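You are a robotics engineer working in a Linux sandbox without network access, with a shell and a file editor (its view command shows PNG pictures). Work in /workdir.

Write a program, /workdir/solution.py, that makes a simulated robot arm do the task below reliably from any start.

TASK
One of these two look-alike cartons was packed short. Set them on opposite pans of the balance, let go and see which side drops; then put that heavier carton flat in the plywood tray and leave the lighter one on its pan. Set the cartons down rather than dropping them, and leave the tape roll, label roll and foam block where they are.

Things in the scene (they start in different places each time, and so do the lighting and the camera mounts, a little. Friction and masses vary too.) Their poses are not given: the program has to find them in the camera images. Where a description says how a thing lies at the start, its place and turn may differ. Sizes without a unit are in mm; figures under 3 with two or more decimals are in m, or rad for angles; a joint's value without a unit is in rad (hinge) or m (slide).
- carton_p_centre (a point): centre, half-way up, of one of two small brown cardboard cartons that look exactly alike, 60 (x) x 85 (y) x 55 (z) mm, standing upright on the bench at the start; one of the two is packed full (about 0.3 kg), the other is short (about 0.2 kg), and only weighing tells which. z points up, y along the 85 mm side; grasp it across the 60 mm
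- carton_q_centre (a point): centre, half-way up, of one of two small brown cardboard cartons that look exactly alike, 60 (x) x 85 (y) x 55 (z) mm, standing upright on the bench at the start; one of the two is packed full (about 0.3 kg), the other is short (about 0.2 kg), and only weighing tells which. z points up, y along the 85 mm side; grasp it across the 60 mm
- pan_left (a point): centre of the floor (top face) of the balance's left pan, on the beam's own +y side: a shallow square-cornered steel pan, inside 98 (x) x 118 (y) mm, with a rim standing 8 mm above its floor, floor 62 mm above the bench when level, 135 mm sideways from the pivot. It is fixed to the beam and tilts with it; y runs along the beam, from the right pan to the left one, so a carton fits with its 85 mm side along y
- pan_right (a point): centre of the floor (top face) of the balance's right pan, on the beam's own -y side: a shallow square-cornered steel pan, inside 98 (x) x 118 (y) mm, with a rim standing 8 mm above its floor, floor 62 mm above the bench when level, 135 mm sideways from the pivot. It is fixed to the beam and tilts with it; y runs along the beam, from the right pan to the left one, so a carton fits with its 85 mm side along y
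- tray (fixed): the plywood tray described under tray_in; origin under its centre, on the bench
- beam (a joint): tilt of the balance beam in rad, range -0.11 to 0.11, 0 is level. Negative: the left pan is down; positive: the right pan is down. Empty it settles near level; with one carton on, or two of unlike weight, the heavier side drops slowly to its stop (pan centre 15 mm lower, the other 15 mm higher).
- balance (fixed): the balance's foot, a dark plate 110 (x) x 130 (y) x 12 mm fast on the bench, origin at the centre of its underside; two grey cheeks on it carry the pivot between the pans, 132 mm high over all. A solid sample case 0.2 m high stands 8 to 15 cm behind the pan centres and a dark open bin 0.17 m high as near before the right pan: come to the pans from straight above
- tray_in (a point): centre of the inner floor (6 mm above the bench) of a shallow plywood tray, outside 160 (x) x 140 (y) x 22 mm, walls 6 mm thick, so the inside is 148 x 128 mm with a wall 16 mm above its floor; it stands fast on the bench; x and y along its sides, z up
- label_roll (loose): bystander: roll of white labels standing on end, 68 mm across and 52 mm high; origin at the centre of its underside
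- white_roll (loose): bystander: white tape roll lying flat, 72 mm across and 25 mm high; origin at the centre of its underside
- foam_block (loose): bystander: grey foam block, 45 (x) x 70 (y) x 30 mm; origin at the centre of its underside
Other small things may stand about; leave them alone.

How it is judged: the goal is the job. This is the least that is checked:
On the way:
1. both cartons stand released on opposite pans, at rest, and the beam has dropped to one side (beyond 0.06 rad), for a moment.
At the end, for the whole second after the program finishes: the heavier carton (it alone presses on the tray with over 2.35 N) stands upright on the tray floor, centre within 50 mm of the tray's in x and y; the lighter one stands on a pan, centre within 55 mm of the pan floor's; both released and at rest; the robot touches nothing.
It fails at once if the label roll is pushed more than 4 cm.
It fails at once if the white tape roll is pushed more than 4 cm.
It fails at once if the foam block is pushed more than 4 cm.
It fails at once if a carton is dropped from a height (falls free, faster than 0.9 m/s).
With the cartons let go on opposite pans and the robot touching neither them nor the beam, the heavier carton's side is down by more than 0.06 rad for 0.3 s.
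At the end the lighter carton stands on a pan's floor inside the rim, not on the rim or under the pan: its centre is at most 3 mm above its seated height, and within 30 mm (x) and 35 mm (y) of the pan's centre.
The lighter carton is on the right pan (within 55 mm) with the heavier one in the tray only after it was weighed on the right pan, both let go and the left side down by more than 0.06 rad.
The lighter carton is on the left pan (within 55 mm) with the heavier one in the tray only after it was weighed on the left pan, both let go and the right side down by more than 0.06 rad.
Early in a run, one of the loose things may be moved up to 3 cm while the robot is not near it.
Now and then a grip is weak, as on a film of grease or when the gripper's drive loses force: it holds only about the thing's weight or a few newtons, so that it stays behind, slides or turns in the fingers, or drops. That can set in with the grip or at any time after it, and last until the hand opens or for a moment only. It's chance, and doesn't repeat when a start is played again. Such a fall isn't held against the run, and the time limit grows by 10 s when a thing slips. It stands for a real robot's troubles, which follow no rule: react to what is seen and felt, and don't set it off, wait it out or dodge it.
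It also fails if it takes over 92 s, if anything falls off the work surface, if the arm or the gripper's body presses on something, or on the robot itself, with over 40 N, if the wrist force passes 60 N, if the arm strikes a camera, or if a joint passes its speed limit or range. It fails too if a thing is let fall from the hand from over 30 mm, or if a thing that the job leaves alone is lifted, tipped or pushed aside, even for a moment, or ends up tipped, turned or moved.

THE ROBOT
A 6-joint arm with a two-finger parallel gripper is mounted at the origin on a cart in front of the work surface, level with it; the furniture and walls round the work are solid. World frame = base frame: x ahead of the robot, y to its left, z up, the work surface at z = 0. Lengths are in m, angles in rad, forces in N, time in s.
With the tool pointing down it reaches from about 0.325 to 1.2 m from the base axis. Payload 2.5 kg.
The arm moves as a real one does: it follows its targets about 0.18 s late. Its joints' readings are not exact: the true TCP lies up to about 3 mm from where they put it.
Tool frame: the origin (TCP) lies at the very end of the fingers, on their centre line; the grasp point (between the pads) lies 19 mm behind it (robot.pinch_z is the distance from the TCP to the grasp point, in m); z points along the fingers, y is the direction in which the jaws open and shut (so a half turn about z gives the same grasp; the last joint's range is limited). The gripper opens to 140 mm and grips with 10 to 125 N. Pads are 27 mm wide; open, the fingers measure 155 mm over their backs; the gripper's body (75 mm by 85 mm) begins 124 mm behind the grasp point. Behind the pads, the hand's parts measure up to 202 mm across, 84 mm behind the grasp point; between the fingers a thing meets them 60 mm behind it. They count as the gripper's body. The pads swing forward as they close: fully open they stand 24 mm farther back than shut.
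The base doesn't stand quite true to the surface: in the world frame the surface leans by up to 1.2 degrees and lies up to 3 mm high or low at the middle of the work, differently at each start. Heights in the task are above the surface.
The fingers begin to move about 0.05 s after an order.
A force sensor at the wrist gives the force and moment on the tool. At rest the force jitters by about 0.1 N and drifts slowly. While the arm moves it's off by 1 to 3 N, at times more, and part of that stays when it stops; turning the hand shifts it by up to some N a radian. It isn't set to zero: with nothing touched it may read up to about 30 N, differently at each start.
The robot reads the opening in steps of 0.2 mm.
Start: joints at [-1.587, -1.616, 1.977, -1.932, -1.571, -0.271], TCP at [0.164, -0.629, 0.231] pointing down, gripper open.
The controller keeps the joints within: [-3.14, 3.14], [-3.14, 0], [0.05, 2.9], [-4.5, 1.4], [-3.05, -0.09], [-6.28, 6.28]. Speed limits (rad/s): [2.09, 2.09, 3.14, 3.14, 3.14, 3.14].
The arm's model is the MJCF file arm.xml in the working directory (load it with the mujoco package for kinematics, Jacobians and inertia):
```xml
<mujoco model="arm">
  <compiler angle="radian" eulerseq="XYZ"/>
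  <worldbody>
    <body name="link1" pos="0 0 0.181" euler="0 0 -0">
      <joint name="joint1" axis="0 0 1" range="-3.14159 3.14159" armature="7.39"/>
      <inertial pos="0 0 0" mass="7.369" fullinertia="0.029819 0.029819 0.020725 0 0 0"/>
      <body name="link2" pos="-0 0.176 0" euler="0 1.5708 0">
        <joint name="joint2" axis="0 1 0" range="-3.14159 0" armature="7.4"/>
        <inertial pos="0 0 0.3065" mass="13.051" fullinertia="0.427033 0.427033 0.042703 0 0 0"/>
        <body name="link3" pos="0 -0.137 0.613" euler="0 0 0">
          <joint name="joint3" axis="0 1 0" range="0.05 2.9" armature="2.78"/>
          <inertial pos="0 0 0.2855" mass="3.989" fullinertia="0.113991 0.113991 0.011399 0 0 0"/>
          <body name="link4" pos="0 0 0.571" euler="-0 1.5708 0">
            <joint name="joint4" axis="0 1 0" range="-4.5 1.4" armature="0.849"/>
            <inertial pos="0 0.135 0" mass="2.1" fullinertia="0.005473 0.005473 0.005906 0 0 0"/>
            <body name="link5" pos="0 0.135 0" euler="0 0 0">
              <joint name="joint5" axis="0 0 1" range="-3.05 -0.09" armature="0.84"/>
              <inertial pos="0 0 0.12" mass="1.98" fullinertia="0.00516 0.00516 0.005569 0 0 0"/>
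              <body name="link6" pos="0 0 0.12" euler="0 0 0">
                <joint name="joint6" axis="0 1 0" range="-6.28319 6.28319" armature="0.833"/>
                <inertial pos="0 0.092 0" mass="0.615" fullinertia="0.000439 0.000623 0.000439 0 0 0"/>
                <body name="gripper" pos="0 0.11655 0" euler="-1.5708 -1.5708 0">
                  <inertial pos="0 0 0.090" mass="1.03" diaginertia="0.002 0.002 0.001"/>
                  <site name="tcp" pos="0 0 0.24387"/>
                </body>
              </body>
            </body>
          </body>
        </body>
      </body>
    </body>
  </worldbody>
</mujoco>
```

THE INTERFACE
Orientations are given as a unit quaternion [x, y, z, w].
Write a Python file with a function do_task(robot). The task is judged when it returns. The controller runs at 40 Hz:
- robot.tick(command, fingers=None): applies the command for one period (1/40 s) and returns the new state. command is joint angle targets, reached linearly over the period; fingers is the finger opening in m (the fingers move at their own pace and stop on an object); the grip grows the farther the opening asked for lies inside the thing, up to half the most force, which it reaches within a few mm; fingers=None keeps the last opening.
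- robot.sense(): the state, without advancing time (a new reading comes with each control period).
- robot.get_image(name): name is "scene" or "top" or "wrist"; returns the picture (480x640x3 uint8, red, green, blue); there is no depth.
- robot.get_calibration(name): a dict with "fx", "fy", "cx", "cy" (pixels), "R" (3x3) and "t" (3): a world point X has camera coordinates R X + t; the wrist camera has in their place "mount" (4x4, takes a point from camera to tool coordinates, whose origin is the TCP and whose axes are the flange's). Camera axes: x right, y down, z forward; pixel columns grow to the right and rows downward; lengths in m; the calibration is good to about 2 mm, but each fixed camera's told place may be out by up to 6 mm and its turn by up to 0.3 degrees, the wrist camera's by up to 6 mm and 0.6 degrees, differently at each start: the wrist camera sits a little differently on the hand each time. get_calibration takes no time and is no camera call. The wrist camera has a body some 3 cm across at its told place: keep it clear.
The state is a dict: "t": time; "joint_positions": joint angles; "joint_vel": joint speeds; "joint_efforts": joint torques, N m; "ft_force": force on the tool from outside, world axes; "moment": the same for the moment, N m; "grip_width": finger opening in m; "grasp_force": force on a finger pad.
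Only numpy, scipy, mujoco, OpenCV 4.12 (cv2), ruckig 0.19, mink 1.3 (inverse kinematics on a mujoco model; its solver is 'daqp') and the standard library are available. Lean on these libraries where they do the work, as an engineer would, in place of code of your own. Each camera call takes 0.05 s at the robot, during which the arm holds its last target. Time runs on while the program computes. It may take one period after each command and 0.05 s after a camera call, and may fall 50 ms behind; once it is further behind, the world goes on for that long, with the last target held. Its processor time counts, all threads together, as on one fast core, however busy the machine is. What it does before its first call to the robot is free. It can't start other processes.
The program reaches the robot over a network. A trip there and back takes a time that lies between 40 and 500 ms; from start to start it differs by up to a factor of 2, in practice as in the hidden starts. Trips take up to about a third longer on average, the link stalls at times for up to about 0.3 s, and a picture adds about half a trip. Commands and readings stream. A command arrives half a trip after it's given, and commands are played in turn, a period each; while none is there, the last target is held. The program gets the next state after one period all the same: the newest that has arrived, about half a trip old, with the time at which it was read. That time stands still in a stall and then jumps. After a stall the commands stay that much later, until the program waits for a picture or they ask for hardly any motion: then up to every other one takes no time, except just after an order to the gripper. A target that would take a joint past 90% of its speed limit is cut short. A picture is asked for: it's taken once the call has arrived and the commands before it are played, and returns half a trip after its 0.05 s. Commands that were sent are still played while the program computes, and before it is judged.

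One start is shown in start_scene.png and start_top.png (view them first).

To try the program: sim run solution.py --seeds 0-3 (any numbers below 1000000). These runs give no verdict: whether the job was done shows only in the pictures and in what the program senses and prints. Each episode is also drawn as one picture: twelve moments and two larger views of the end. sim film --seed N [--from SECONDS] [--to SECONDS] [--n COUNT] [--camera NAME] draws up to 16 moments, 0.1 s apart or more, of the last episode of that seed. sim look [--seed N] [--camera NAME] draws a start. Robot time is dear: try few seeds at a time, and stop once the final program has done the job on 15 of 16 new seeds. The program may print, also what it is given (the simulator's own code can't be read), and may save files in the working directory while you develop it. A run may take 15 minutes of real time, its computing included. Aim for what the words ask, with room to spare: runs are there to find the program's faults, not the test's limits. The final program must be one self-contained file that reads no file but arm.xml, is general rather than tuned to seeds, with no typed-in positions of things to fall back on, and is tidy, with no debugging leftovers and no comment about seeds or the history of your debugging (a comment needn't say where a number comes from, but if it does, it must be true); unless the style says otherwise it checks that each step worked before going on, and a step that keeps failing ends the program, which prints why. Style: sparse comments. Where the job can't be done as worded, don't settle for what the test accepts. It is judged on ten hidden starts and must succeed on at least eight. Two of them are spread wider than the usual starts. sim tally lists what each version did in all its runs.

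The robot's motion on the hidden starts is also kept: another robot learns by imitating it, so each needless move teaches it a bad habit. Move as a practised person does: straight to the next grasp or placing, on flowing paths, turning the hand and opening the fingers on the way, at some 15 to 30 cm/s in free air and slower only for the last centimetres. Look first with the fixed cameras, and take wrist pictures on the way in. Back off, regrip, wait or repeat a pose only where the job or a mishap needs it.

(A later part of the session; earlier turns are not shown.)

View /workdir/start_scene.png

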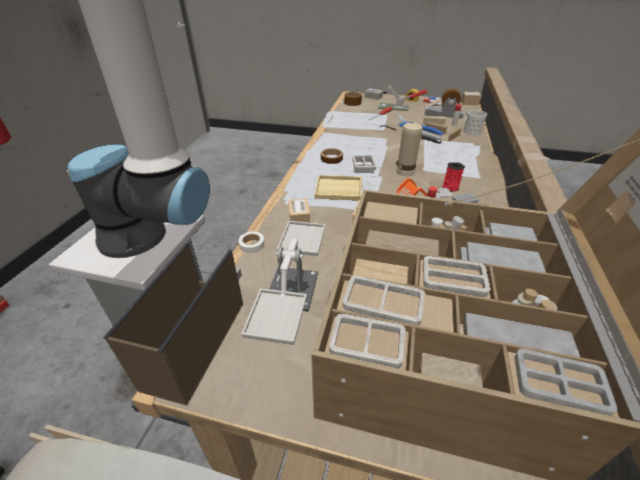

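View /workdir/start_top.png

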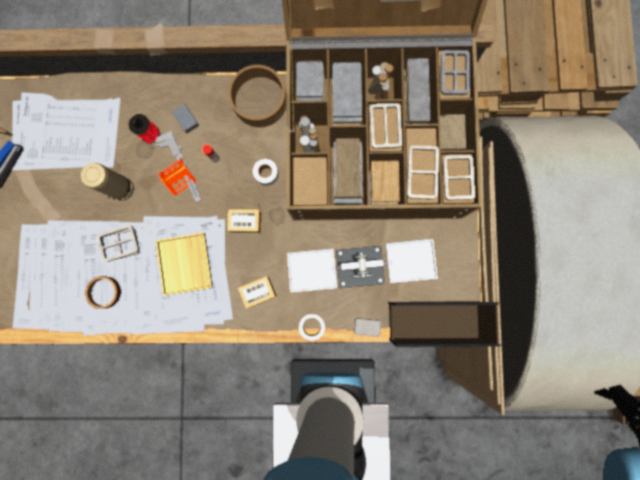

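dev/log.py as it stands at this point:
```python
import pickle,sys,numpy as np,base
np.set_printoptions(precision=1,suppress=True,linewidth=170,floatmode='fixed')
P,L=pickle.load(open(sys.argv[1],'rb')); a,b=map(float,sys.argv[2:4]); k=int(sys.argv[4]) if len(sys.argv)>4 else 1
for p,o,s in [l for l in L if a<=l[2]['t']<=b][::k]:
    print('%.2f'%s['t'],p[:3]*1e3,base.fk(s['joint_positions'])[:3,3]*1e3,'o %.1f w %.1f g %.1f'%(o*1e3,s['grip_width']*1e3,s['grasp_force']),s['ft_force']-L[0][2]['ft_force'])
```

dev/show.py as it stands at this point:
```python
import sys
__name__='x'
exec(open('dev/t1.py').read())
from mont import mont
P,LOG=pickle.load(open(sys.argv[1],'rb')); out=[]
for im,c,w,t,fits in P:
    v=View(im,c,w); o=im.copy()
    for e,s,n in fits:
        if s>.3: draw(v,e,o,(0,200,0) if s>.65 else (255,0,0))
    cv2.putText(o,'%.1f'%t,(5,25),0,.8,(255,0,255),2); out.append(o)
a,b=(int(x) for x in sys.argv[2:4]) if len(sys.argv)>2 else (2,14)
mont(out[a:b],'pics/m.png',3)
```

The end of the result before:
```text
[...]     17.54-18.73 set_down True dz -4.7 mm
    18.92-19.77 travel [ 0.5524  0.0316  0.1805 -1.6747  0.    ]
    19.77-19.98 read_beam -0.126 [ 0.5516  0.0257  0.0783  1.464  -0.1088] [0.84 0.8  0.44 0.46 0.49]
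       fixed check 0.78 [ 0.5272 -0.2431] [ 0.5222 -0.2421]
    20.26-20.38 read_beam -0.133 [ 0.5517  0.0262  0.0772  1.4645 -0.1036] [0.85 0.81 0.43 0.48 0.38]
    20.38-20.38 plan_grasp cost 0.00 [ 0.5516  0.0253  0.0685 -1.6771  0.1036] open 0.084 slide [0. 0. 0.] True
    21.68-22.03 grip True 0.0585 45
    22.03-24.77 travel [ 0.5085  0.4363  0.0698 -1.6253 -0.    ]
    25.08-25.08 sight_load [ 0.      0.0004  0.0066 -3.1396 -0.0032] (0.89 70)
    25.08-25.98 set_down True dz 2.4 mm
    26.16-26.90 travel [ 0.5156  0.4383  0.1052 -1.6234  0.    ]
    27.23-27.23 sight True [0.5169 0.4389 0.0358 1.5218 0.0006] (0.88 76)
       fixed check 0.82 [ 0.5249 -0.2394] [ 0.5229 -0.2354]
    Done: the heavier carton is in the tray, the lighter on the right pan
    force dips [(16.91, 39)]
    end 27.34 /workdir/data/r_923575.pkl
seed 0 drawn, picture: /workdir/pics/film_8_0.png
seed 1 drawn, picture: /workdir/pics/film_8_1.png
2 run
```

```bash
cd /workdir; python dev/log.py data/r_829530.pkl 25.9 26.3; echo; python dev/log.py data/r_923575.pkl 25.6 26.25;echo; python dev/log.py data/r_923575.pkl 10.8 11.5 2; echo;  python dev/log.py data/r_923575.pkl 16.7 17.2; python dev/show.py data/r_923575.pkl 2 14; python - <<'E'
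import pickle,numpy as np
for f in ('829530','923575'):
    P=pickle.load(open(f'data/r_{f}.pkl','rb'))[0]
    for p in P:
        if 25<p[3]<26: print([(round(e[0][:,2].max(),4),round(e[1],2),int(e[2])) for e in p[4]])
E
```

View /workdir/pics/m.png

```text
25.90 [518.6 436.7  44.4] [518.7 435.4  66.1] o 52.0 w 57.9 g 62.9 [ 0.5 -0.1 -2.2]
25.93 [518.6 436.8  40.9] [518.7 435.6  64.6] o 52.0 w 57.9 g 62.9 [ 0.4 -0.1 -1.8]
25.95 [518.6 436.9  37.7] [518.8 435.7  62.8] o 52.0 w 57.9 g 62.9 [ 0.9 -0.1 -1.6]
25.98 [518.6 437.0  35.2] [518.8 435.8  60.7] o 52.0 w 57.9 g 62.9 [ 0.1  0.0 -1.9]
26.00 [518.6 437.0  33.1] [518.7 436.0  58.4] o 52.0 w 57.9 g 62.9 [ 0.2 -0.0 -2.0]
26.02 [518.6 437.1  31.4] [518.7 436.1  55.8] o 52.0 w 57.9 g 62.9 [ 0.3  0.0 -2.4]
26.05 [518.6 437.1  30.1] [518.7 436.2  53.1] o 52.0 w 57.9 g 62.9 [ 0.1 -0.4 -2.6]
26.07 [518.6 437.1  29.2] [518.6 436.3  50.4] o 52.0 w 57.9 g 62.9 [ 0.5 -0.2 -2.7]
26.10 [518.6 437.1  28.5] [518.6 436.4  47.6] o 52.0 w 57.9 g 62.9 [ 0.7 -0.3 -2.6]
26.12 [518.6 437.1  28.0] [518.5 436.5  44.9] o 52.0 w 57.9 g 62.9 [ 1.0 -0.4 -3.2]
26.15 [518.6 437.1  27.5] [518.4 436.6  42.4] o 52.0 w 57.9 g 62.9 [ 0.7 -0.5 -4.1]
26.18 [518.6 437.1  27.0] [518.4 436.6  40.1] o 52.0 w 57.9 g 62.9 [ 0.4  0.0 -4.1]
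26.20 [518.6 437.1  26.5] [518.3 436.6  38.0] o 52.0 w 57.9 g 62.9 [ 0.1 -0.5 -4.5]
26.23 [518.6 437.1  26.0] [518.3 436.7  36.1] o 52.0 w 57.9 g 62.9 [ 0.1 -0.2 -3.9]
26.25 [518.6 437.1  25.5] [518.3 436.6  34.6] o 52.0 w 58.1 g 67.1 [-10.6 -20.2  39.8]

25.60 [515.2 438.3  30.9] [513.1 437.7  48.2] o 52.0 w 57.9 g 62.9 [-0.2 -0.2 -3.2]
25.62 [515.2 438.3  30.4] [513.4 437.8  45.7] o 52.0 w 57.9 g 62.9 [ 0.1 -0.3 -3.6]
25.65 [515.2 438.3  29.9] [513.6 437.8  43.3] o 52.0 w 57.9 g 62.9 [-0.4 -0.0 -3.7]
25.68 [515.2 438.3  29.4] [513.9 437.9  40.5] o 52.0 w 57.9 g 62.9 [ 0.3 -0.0 -3.8]
25.70 [515.2 438.3  28.9] [514.0 437.9  39.2] o 52.0 w 57.9 g 62.9 [ 0.6 -0.1 -3.8]
25.73 [515.2 438.3  28.4] [514.2 438.0  37.0] o 52.0 w 57.9 g 62.9 [ 0.1 -0.5 -3.5]
25.75 [515.2 438.3  27.9] [514.3 438.0  36.1] o 52.0 w 57.9 g 62.9 [ 0.0 -0.1 -3.6]
25.77 [515.2 438.3  27.4] [514.4 438.0  34.8] o 52.0 w 57.9 g 62.9 [-0.4  0.2 -3.3]
25.80 [515.2 438.3  26.9] [514.5 438.1  33.6] o 52.0 w 57.9 g 62.9 [-0.5  0.0 -3.3]
25.82 [515.2 438.3  26.4] [514.6 438.1  32.6] o 52.0 w 57.9 g 62.9 [-0.2  0.1 -3.0]
25.85 [515.2 438.3  25.9] [514.7 438.1  31.7] o 52.0 w 57.9 g 62.9 [ 0.0  0.2 -3.0]
25.88 [515.2 438.3  25.4] [514.7 438.1  30.9] o 52.0 w 57.9 g 62.9 [-0.0  0.3 -3.0]
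25.90 [515.2 438.3  24.9] [514.8 438.1  30.1] o 52.0 w 57.9 g 62.9 [-0.3  0.3 -3.1]
25.93 [515.2 438.3  24.4] [514.8 438.2  29.4] o 52.0 w 57.9 g 62.9 [-0.2  0.3 -2.9]
25.96 [515.2 438.3  23.9] [515.0 438.1  28.7] o 52.0 w 57.9 g 65.1 [-6.5 -8.5 23.4]
25.98 [515.2 438.3  28.7] [515.2 438.2  28.6] o 52.0 w 57.9 g 65.8 [-10.3  -8.9  33.2]
26.00 [515.2 438.3  28.7] [515.5 438.4  28.5] o 80.0 w 57.9 g 66.6 [-13.1 -10.2  42.5]
26.02 [515.2 438.3  28.7] [515.9 438.6  28.4] o 80.0 w 57.9 g 67.4 [-16.1 -12.1  51.9]
26.05 [515.2 438.3  28.7] [516.1 438.8  28.4] o 80.0 w 57.9 g 67.0 [-14.5 -10.7  47.5]
26.08 [515.2 438.3  28.7] [516.2 438.9  28.5] o 80.0 w 58.9 g 35.3 [0.2 2.1 8.6]
26.11 [515.2 438.3  28.7] [516.0 438.8  28.2] o 80.0 w 63.9 g 0.0 [ 0.1 -0.9 -0.8]
26.13 [515.2 438.3  28.7] [515.6 438.6  27.9] o 80.0 w 69.8 g 0.0 [-0.8 -0.5 -0.6]
26.16 [515.2 438.3  28.7] [515.4 438.4  27.8] o 80.0 w 76.2 g 0.0 [-0.7 -0.4 -0.3]
26.18 [515.2 438.3  28.7] [515.3 438.4  27.8] o 80.0 w 79.3 g 0.0 [-0.5 -0.1 -0.2]
26.20 [515.2 438.3  28.8] [515.3 438.4  27.9] o 80.0 w 79.7 g 0.0 [-0.5 -0.0 -0.2]
26.23 [515.2 438.3  29.1] [515.3 438.4  28.0] o 80.0 w 79.9 g 0.0 [-0.3 -0.2 -0.1]
26.25 [515.2 438.3  29.7] [515.3 438.4  28.1] o 80.0 w 79.9 g 0.0 [-0.2 -0.1 -0.1]

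10.80 [ 523.0 -234.1   71.8] [ 522.7 -233.9   77.9] o 52.0 w 58.1 g 62.8 [-0.5 -0.1 -1.8]
10.85 [ 523.0 -234.1   70.8] [ 522.7 -233.9   76.2] o 52.0 w 58.1 g 62.8 [-0.4  0.2 -1.4]
10.90 [ 523.0 -234.1   69.8] [ 522.8 -233.9   74.8] o 52.0 w 58.1 g 62.8 [-0.1 -0.1 -1.4]
10.95 [ 523.0 -234.1   68.8] [ 522.8 -233.9   73.6] o 52.0 w 58.1 g 62.8 [-0.2  0.0 -1.5]
11.01 [ 523.0 -234.1   67.8] [ 522.8 -234.0   72.3] o 52.0 w 58.1 g 62.8 [-0.4 -0.2 -1.6]
11.05 [ 523.0 -234.1   66.8] [ 522.8 -234.0   71.3] o 52.0 w 58.1 g 62.8 [-0.4 -0.0 -1.4]
11.10 [ 523.0 -234.1   65.8] [ 522.8 -234.0   70.3] o 52.0 w 58.1 g 62.8 [-0.4 -0.0 -1.6]
11.15 [ 523.0 -234.1   64.8] [ 522.9 -234.0   69.3] o 52.0 w 58.1 g 62.8 [-0.2 -0.3 -1.9]
11.20 [ 523.0 -234.1   63.8] [ 522.9 -234.0   68.2] o 52.0 w 58.1 g 62.8 [-0.4 -0.2 -1.4]
11.25 [ 523.0 -234.1   62.8] [ 522.9 -234.0   67.2] o 52.0 w 58.1 g 62.8 [-0.3 -0.3 -1.5]
11.30 [ 523.0 -234.1   66.7] [ 523.0 -234.2   66.5] o 52.0 w 58.1 g 64.9 [-6.9  3.7 25.9]
11.35 [ 523.0 -234.1   66.7] [ 523.5 -234.7   66.3] o 80.0 w 58.1 g 65.9 [-8.3  5.1 39.1]
11.40 [ 523.0 -234.1   66.7] [ 523.8 -235.0   66.4] o 80.0 w 58.1 g 65.3 [-6.7  3.7 30.3]
11.46 [ 523.0 -234.1   66.7] [ 523.3 -234.4   65.9] o 80.0 w 70.0 g 0.0 [-0.4 -0.3 -0.4]
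11.50 [ 523.0 -234.1   66.7] [ 523.0 -234.1   65.9] o 80.0 w 78.9 g 0.0 [-0.2 -0.4 -0.2]

16.70 [555.1 113.3 145.4] [558.5 161.6 124.3] o 53.2 w 58.1 g 62.9 [-1.2  1.6 -1.7]
16.73 [554.8 106.3 145.5] [558.3 157.4 127.9] o 53.2 w 58.1 g 62.9 [-1.4  2.3 -1.7]
16.75 [554.4  99.3 145.5] [558.0 152.7 131.0] o 53.2 w 58.1 g 62.9 [-1.8  1.6 -1.1]
16.78 [554.0  92.4 145.5] [557.6 145.8 134.5] o 53.2 w 58.1 g 62.9 [-1.4  1.2 -1.8]
16.80 [553.7  85.4 145.5] [557.5 142.2 136.0] o 53.2 w 58.1 g 62.9 [-1.5  1.2 -1.5]
16.83 [553.3  78.7 145.5] [557.0 134.5 138.4] o 53.2 w 58.1 g 62.9 [-1.2  1.9 -3.2]
16.86 [553.0  72.2 145.5] [556.7 128.5 139.8] o 53.2 w 58.1 g 62.7 [-0.7  0.6 -3.0]
16.88 [552.7  66.1 145.5] [556.3 122.3 140.9] o 53.2 w 58.1 g 62.7 [-1.1  0.3 -1.8]
16.91 [552.4  60.4 145.5] [556.0 116.0 141.8] o 53.2 w 58.7 g 38.6 [-0.6 -0.3 -2.2]
16.93 [552.1  55.2 145.5] [555.7 111.7 142.3] o 53.2 w 59.1 g 29.9 [-0.3 -0.0 -1.0]
16.95 [551.9  50.6 145.5] [555.4 105.2 142.9] o 53.2 w 59.1 g 25.3 [-1.3 -0.4 -0.3]
16.98 [551.7  46.5 145.5] [555.0  98.8 143.3] o 53.2 w 57.9 g 63.6 [-1.8 -0.8 -2.2]
17.01 [551.5  43.0 145.5] [554.5  90.4 143.8] o 53.2 w 57.9 g 63.5 [-0.7 -1.1 -2.4]
17.02 [551.4  40.0 145.5] [554.3  86.3 144.0] o 53.2 w 57.9 g 63.6 [-0.7 -0.9 -2.2]
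17.05 [551.2  37.5 145.5] [554.0  80.3 144.2] o 53.2 w 57.9 g 63.6 [-0.8 -1.0 -3.0]
17.07 [551.1  35.6 145.5] [553.6  74.6 144.4] o 53.2 w 57.9 g 63.6 [-1.2 -1.5 -3.5]
17.10 [551.1  34.2 145.5] [553.3  69.2 144.6] o 53.2 w 57.9 g 63.6 [-1.0 -1.1 -3.2]
17.12 [551.0  33.3 145.5] [553.0  64.1 144.7] o 53.2 w 57.9 g 63.6 [-1.0 -1.3 -3.0]
17.15 [551.0  32.8 145.5] [552.7  59.5 144.8] o 53.2 w 57.9 g 63.6 [-0.2 -0.9 -3.2]
17.18 [551.0  32.5 145.5] [552.5  55.3 144.9] o 53.2 w 57.9 g 63.6 [-0.0 -1.2 -3.4]
17.20 [551.0  32.4 145.5] [552.2  51.6 144.9] o 53.2 w 57.9 g 63.6 [-0.9 -1.3 -3.8]
[(np.float64(0.1053), np.float64(0.88), 69), (np.float64(0.0192), np.float64(0.87), 73), (np.float64(0.0194), np.float64(0.69), 57), (np.float64(0.0221), np.float64(0.69), 57)]
[(np.float64(0.1045), np.float64(0.89), 70), (np.float64(0.0213), np.float64(0.8), 70), (np.float64(0.0216), np.float64(0.65), 41), (np.float64(0.0213), np.float64(0.67), 46)]
```

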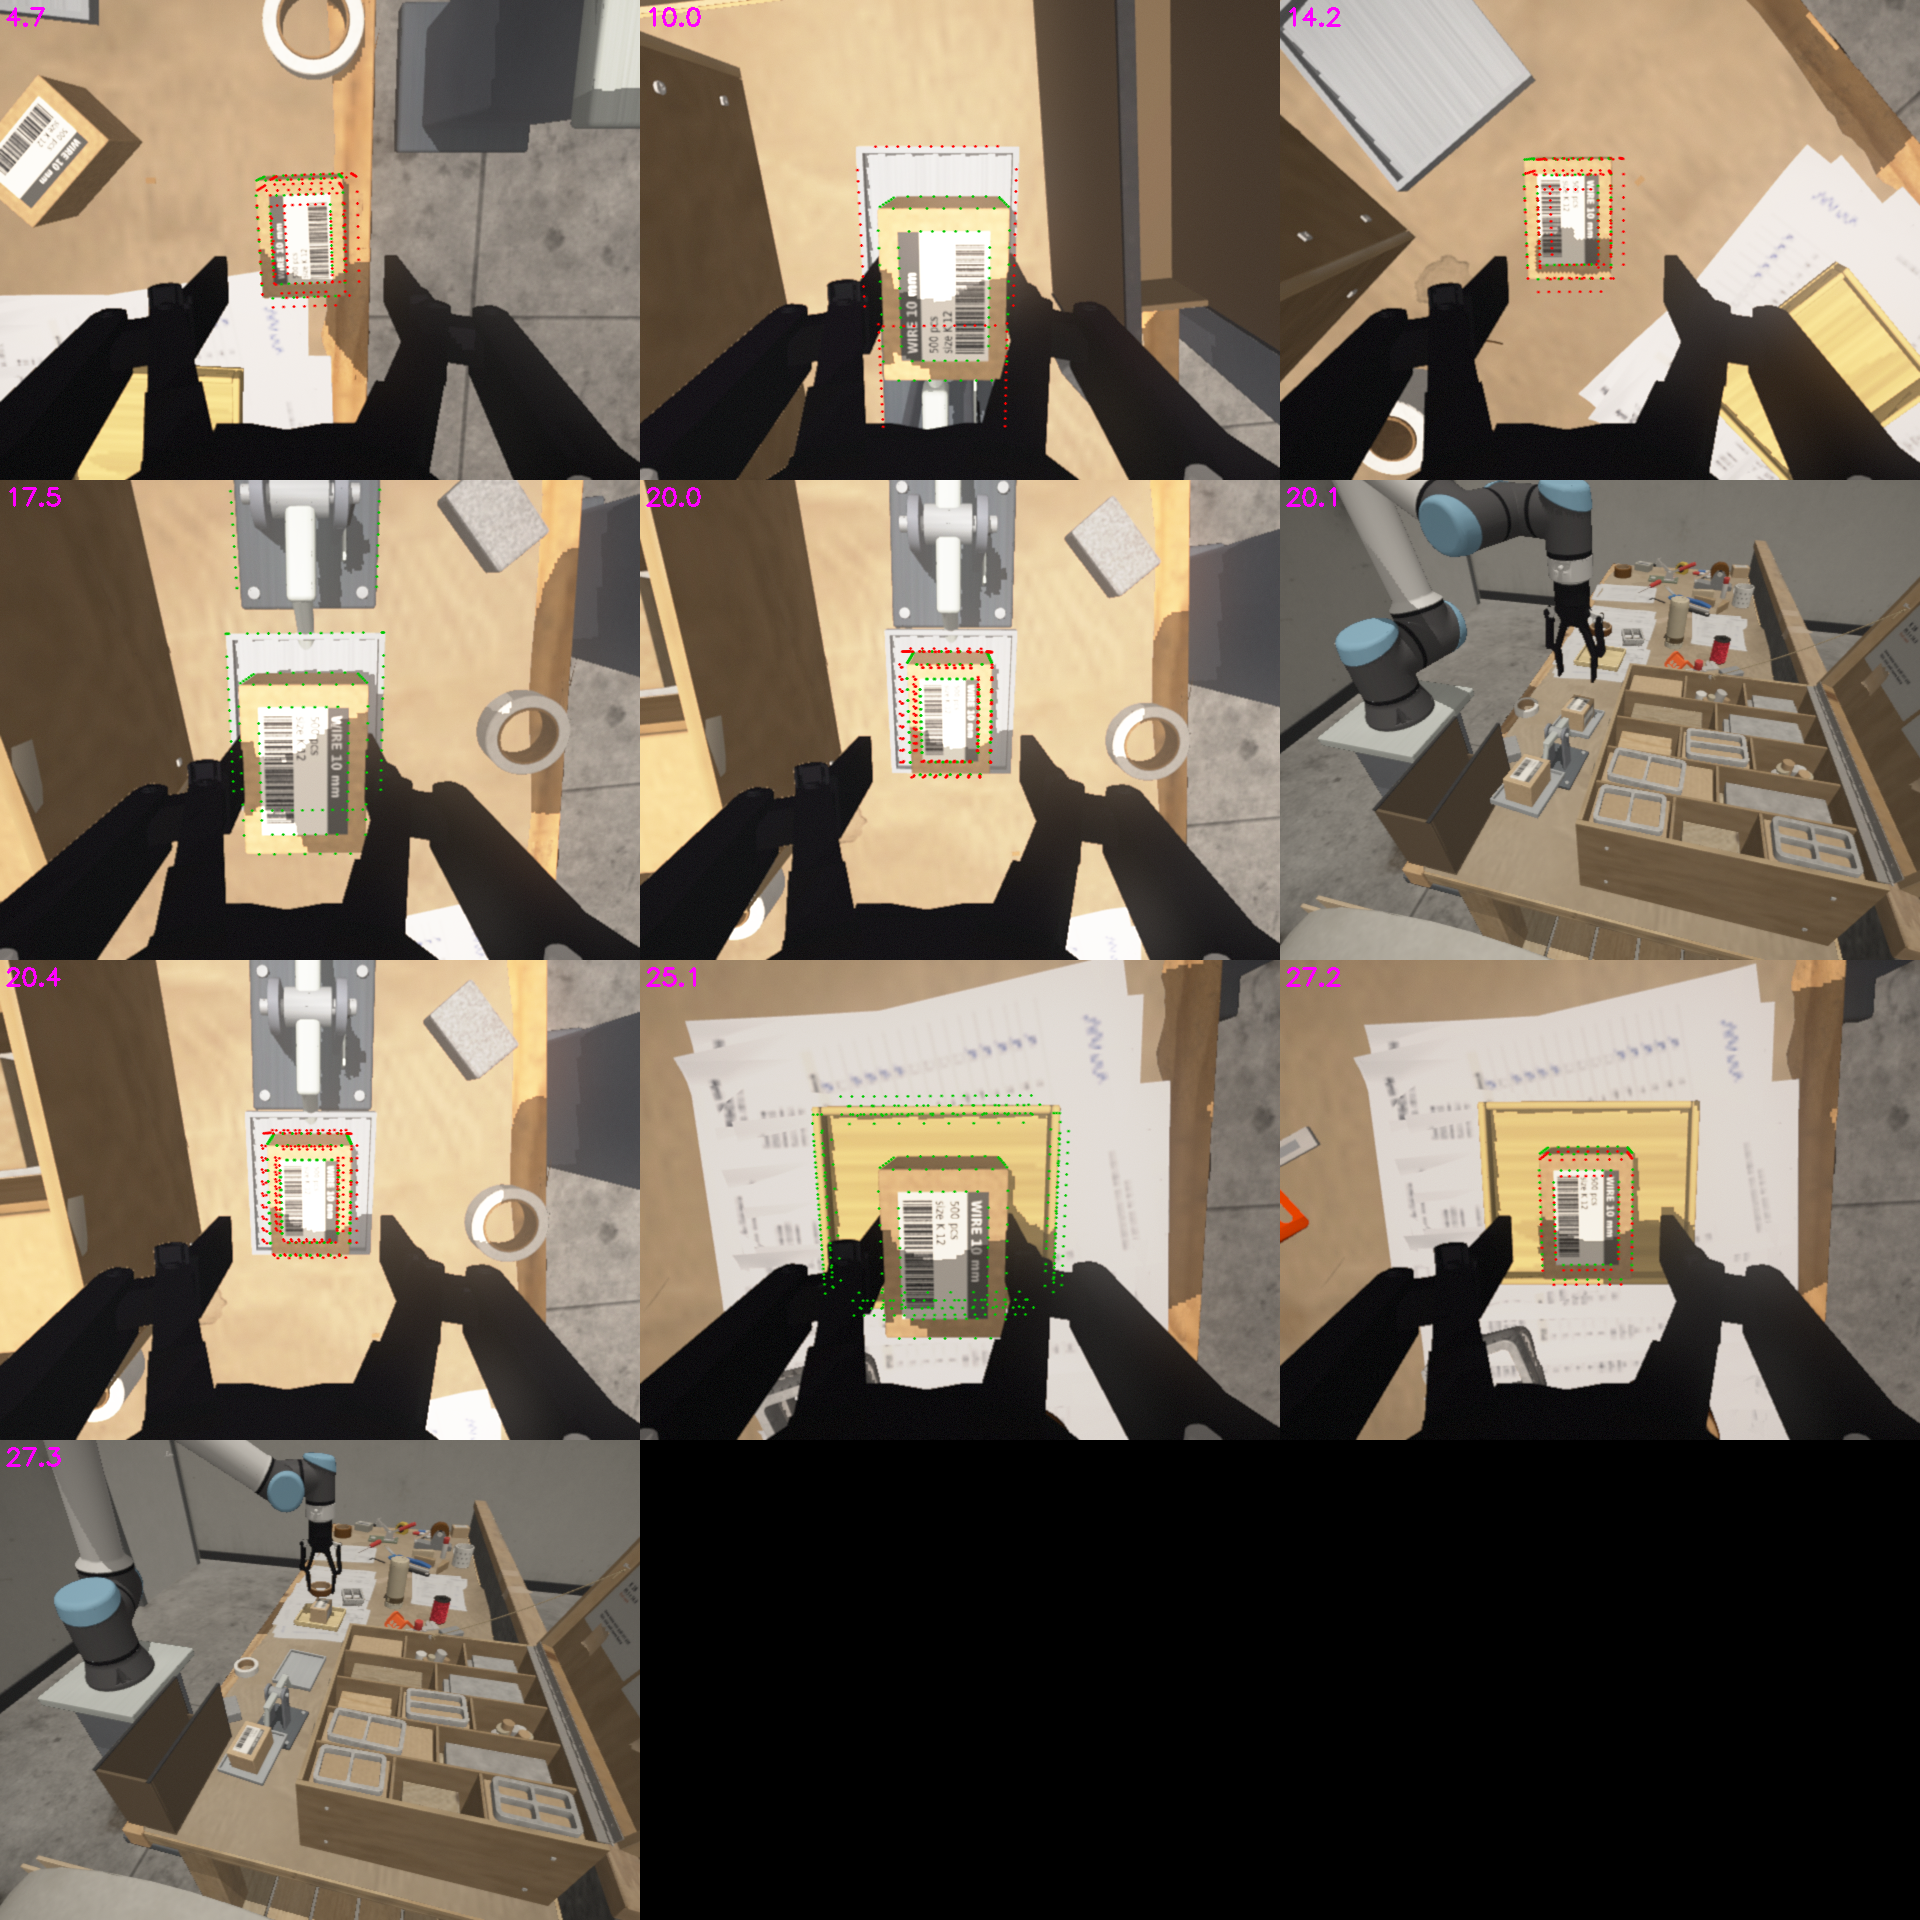

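```bash
cd /workdir; cat > dev/t5.py <<'E'
__name__='x'
exec(open('dev/t1.py').read())
np.set_printoptions(precision=4,suppress=True,linewidth=150)
def V(p):
    im,c,w=p[:3]; v=View(im,c,w); v.blocked=cv2.morphologyEx(np.uint8(im.max(2)<42),cv2.MORPH_OPEN,np.ones((9,9),np.uint8)); return v
O=[]
for f,b,tr in (('829530',[0.5556,-0.1662,0.001,1.6358],(.5186,.437,0,0.017)),('923575',[0.5376,-0.1048,0.001,1.4664],(.515,.438,0,-.053))):
    P=pickle.load(open(f'data/r_{f}.pkl','rb'))[0]
    for k,t in ((3,0),(5,.11),(6,-.11)):
        v=V(P[k]); held=P[k][4][0][0]; m=v.mask([]); cv2.fillConvexPoly(m,cv2.convexHull(np.int32(v.project(held[:,:3]))),1); m=cv2.dilate(m,np.ones((7,7),np.uint8))
        def model(x):
            e=PAN_EDGES.copy(); e[:,:2]*=1+x[5]/PAN[:2]; B=x[:5]
            return np.vstack([moved(e,pan_solid(B,s).T) for s in (1,-1)]+[moved(FOOT_EDGES,frame(*B[:4]))])
        r=v.fit(model,[*b,t,0],[.005,.005,.0005 if k==3 else .01,.02,.002,.003],m); print(f,k,r.x,'%.2f %d'%r[1:])
    for p in P:
        if p[3]>25 and p[1]['fx']>400 and p[1]['fx']<450:
            v=V(p); held=p[4][0][0]; m=v.mask([]); cv2.fillConvexPoly(m,cv2.convexHull(np.int32(v.project(held[:,:3]))),1); m=cv2.dilate(m,np.ones((7,7),np.uint8))
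            e=moved(box_edges(TRAY,GREY),frame(z=TRAY[2])); e[:,6:9]*=-1
            r=v.fit(lambda x:moved(e,frame(*x)),tr,[.01,.01,.02,.05],m,(8,4,2)); print('tray',r.x,'%.2f %d'%r[1:])
            o=cv2.resize(p[0],None,fx=3,fy=3,interpolation=cv2.INTER_CUBIC); draw(v,moved(e,frame(*r.x)),o,(255,0,0),3); O.append(o[350:1150,450:1400])
cv2.imwrite('pics/m.png',np.hstack(O[:2])[...,::-1])
E
python dev/t5.py
```

View /workdir/pics/m.png

```text
829530 3 [ 0.5556 -0.1661  0.001   1.6362  0.      0.0001] 0.92 33
829530 5 [ 0.5566 -0.1639 -0.0035  1.6414  0.1101  0.0024] 0.87 43
829530 6 [ 0.5566 -0.1639 -0.0033  1.6372 -0.1099  0.0024] 0.79 59
tray [0.5156 0.4372 0.0062 0.017 ] 0.98 46
923575 3 [ 0.5358 -0.1032  0.001   1.4703 -0.      0.0017] 0.80 32
923575 5 [ 0.5375 -0.1017 -0.0033  1.4585  0.1101  0.0019] 0.87 53
923575 6 [ 0.5369 -0.1014 -0.0033  1.4567 -0.11    0.0018] 0.95 72
tray [ 0.5154  0.4331 -0.0011 -0.0505] 0.96 44
tray [ 0.5153  0.4326  0.0005 -0.0512] 0.94 59
```

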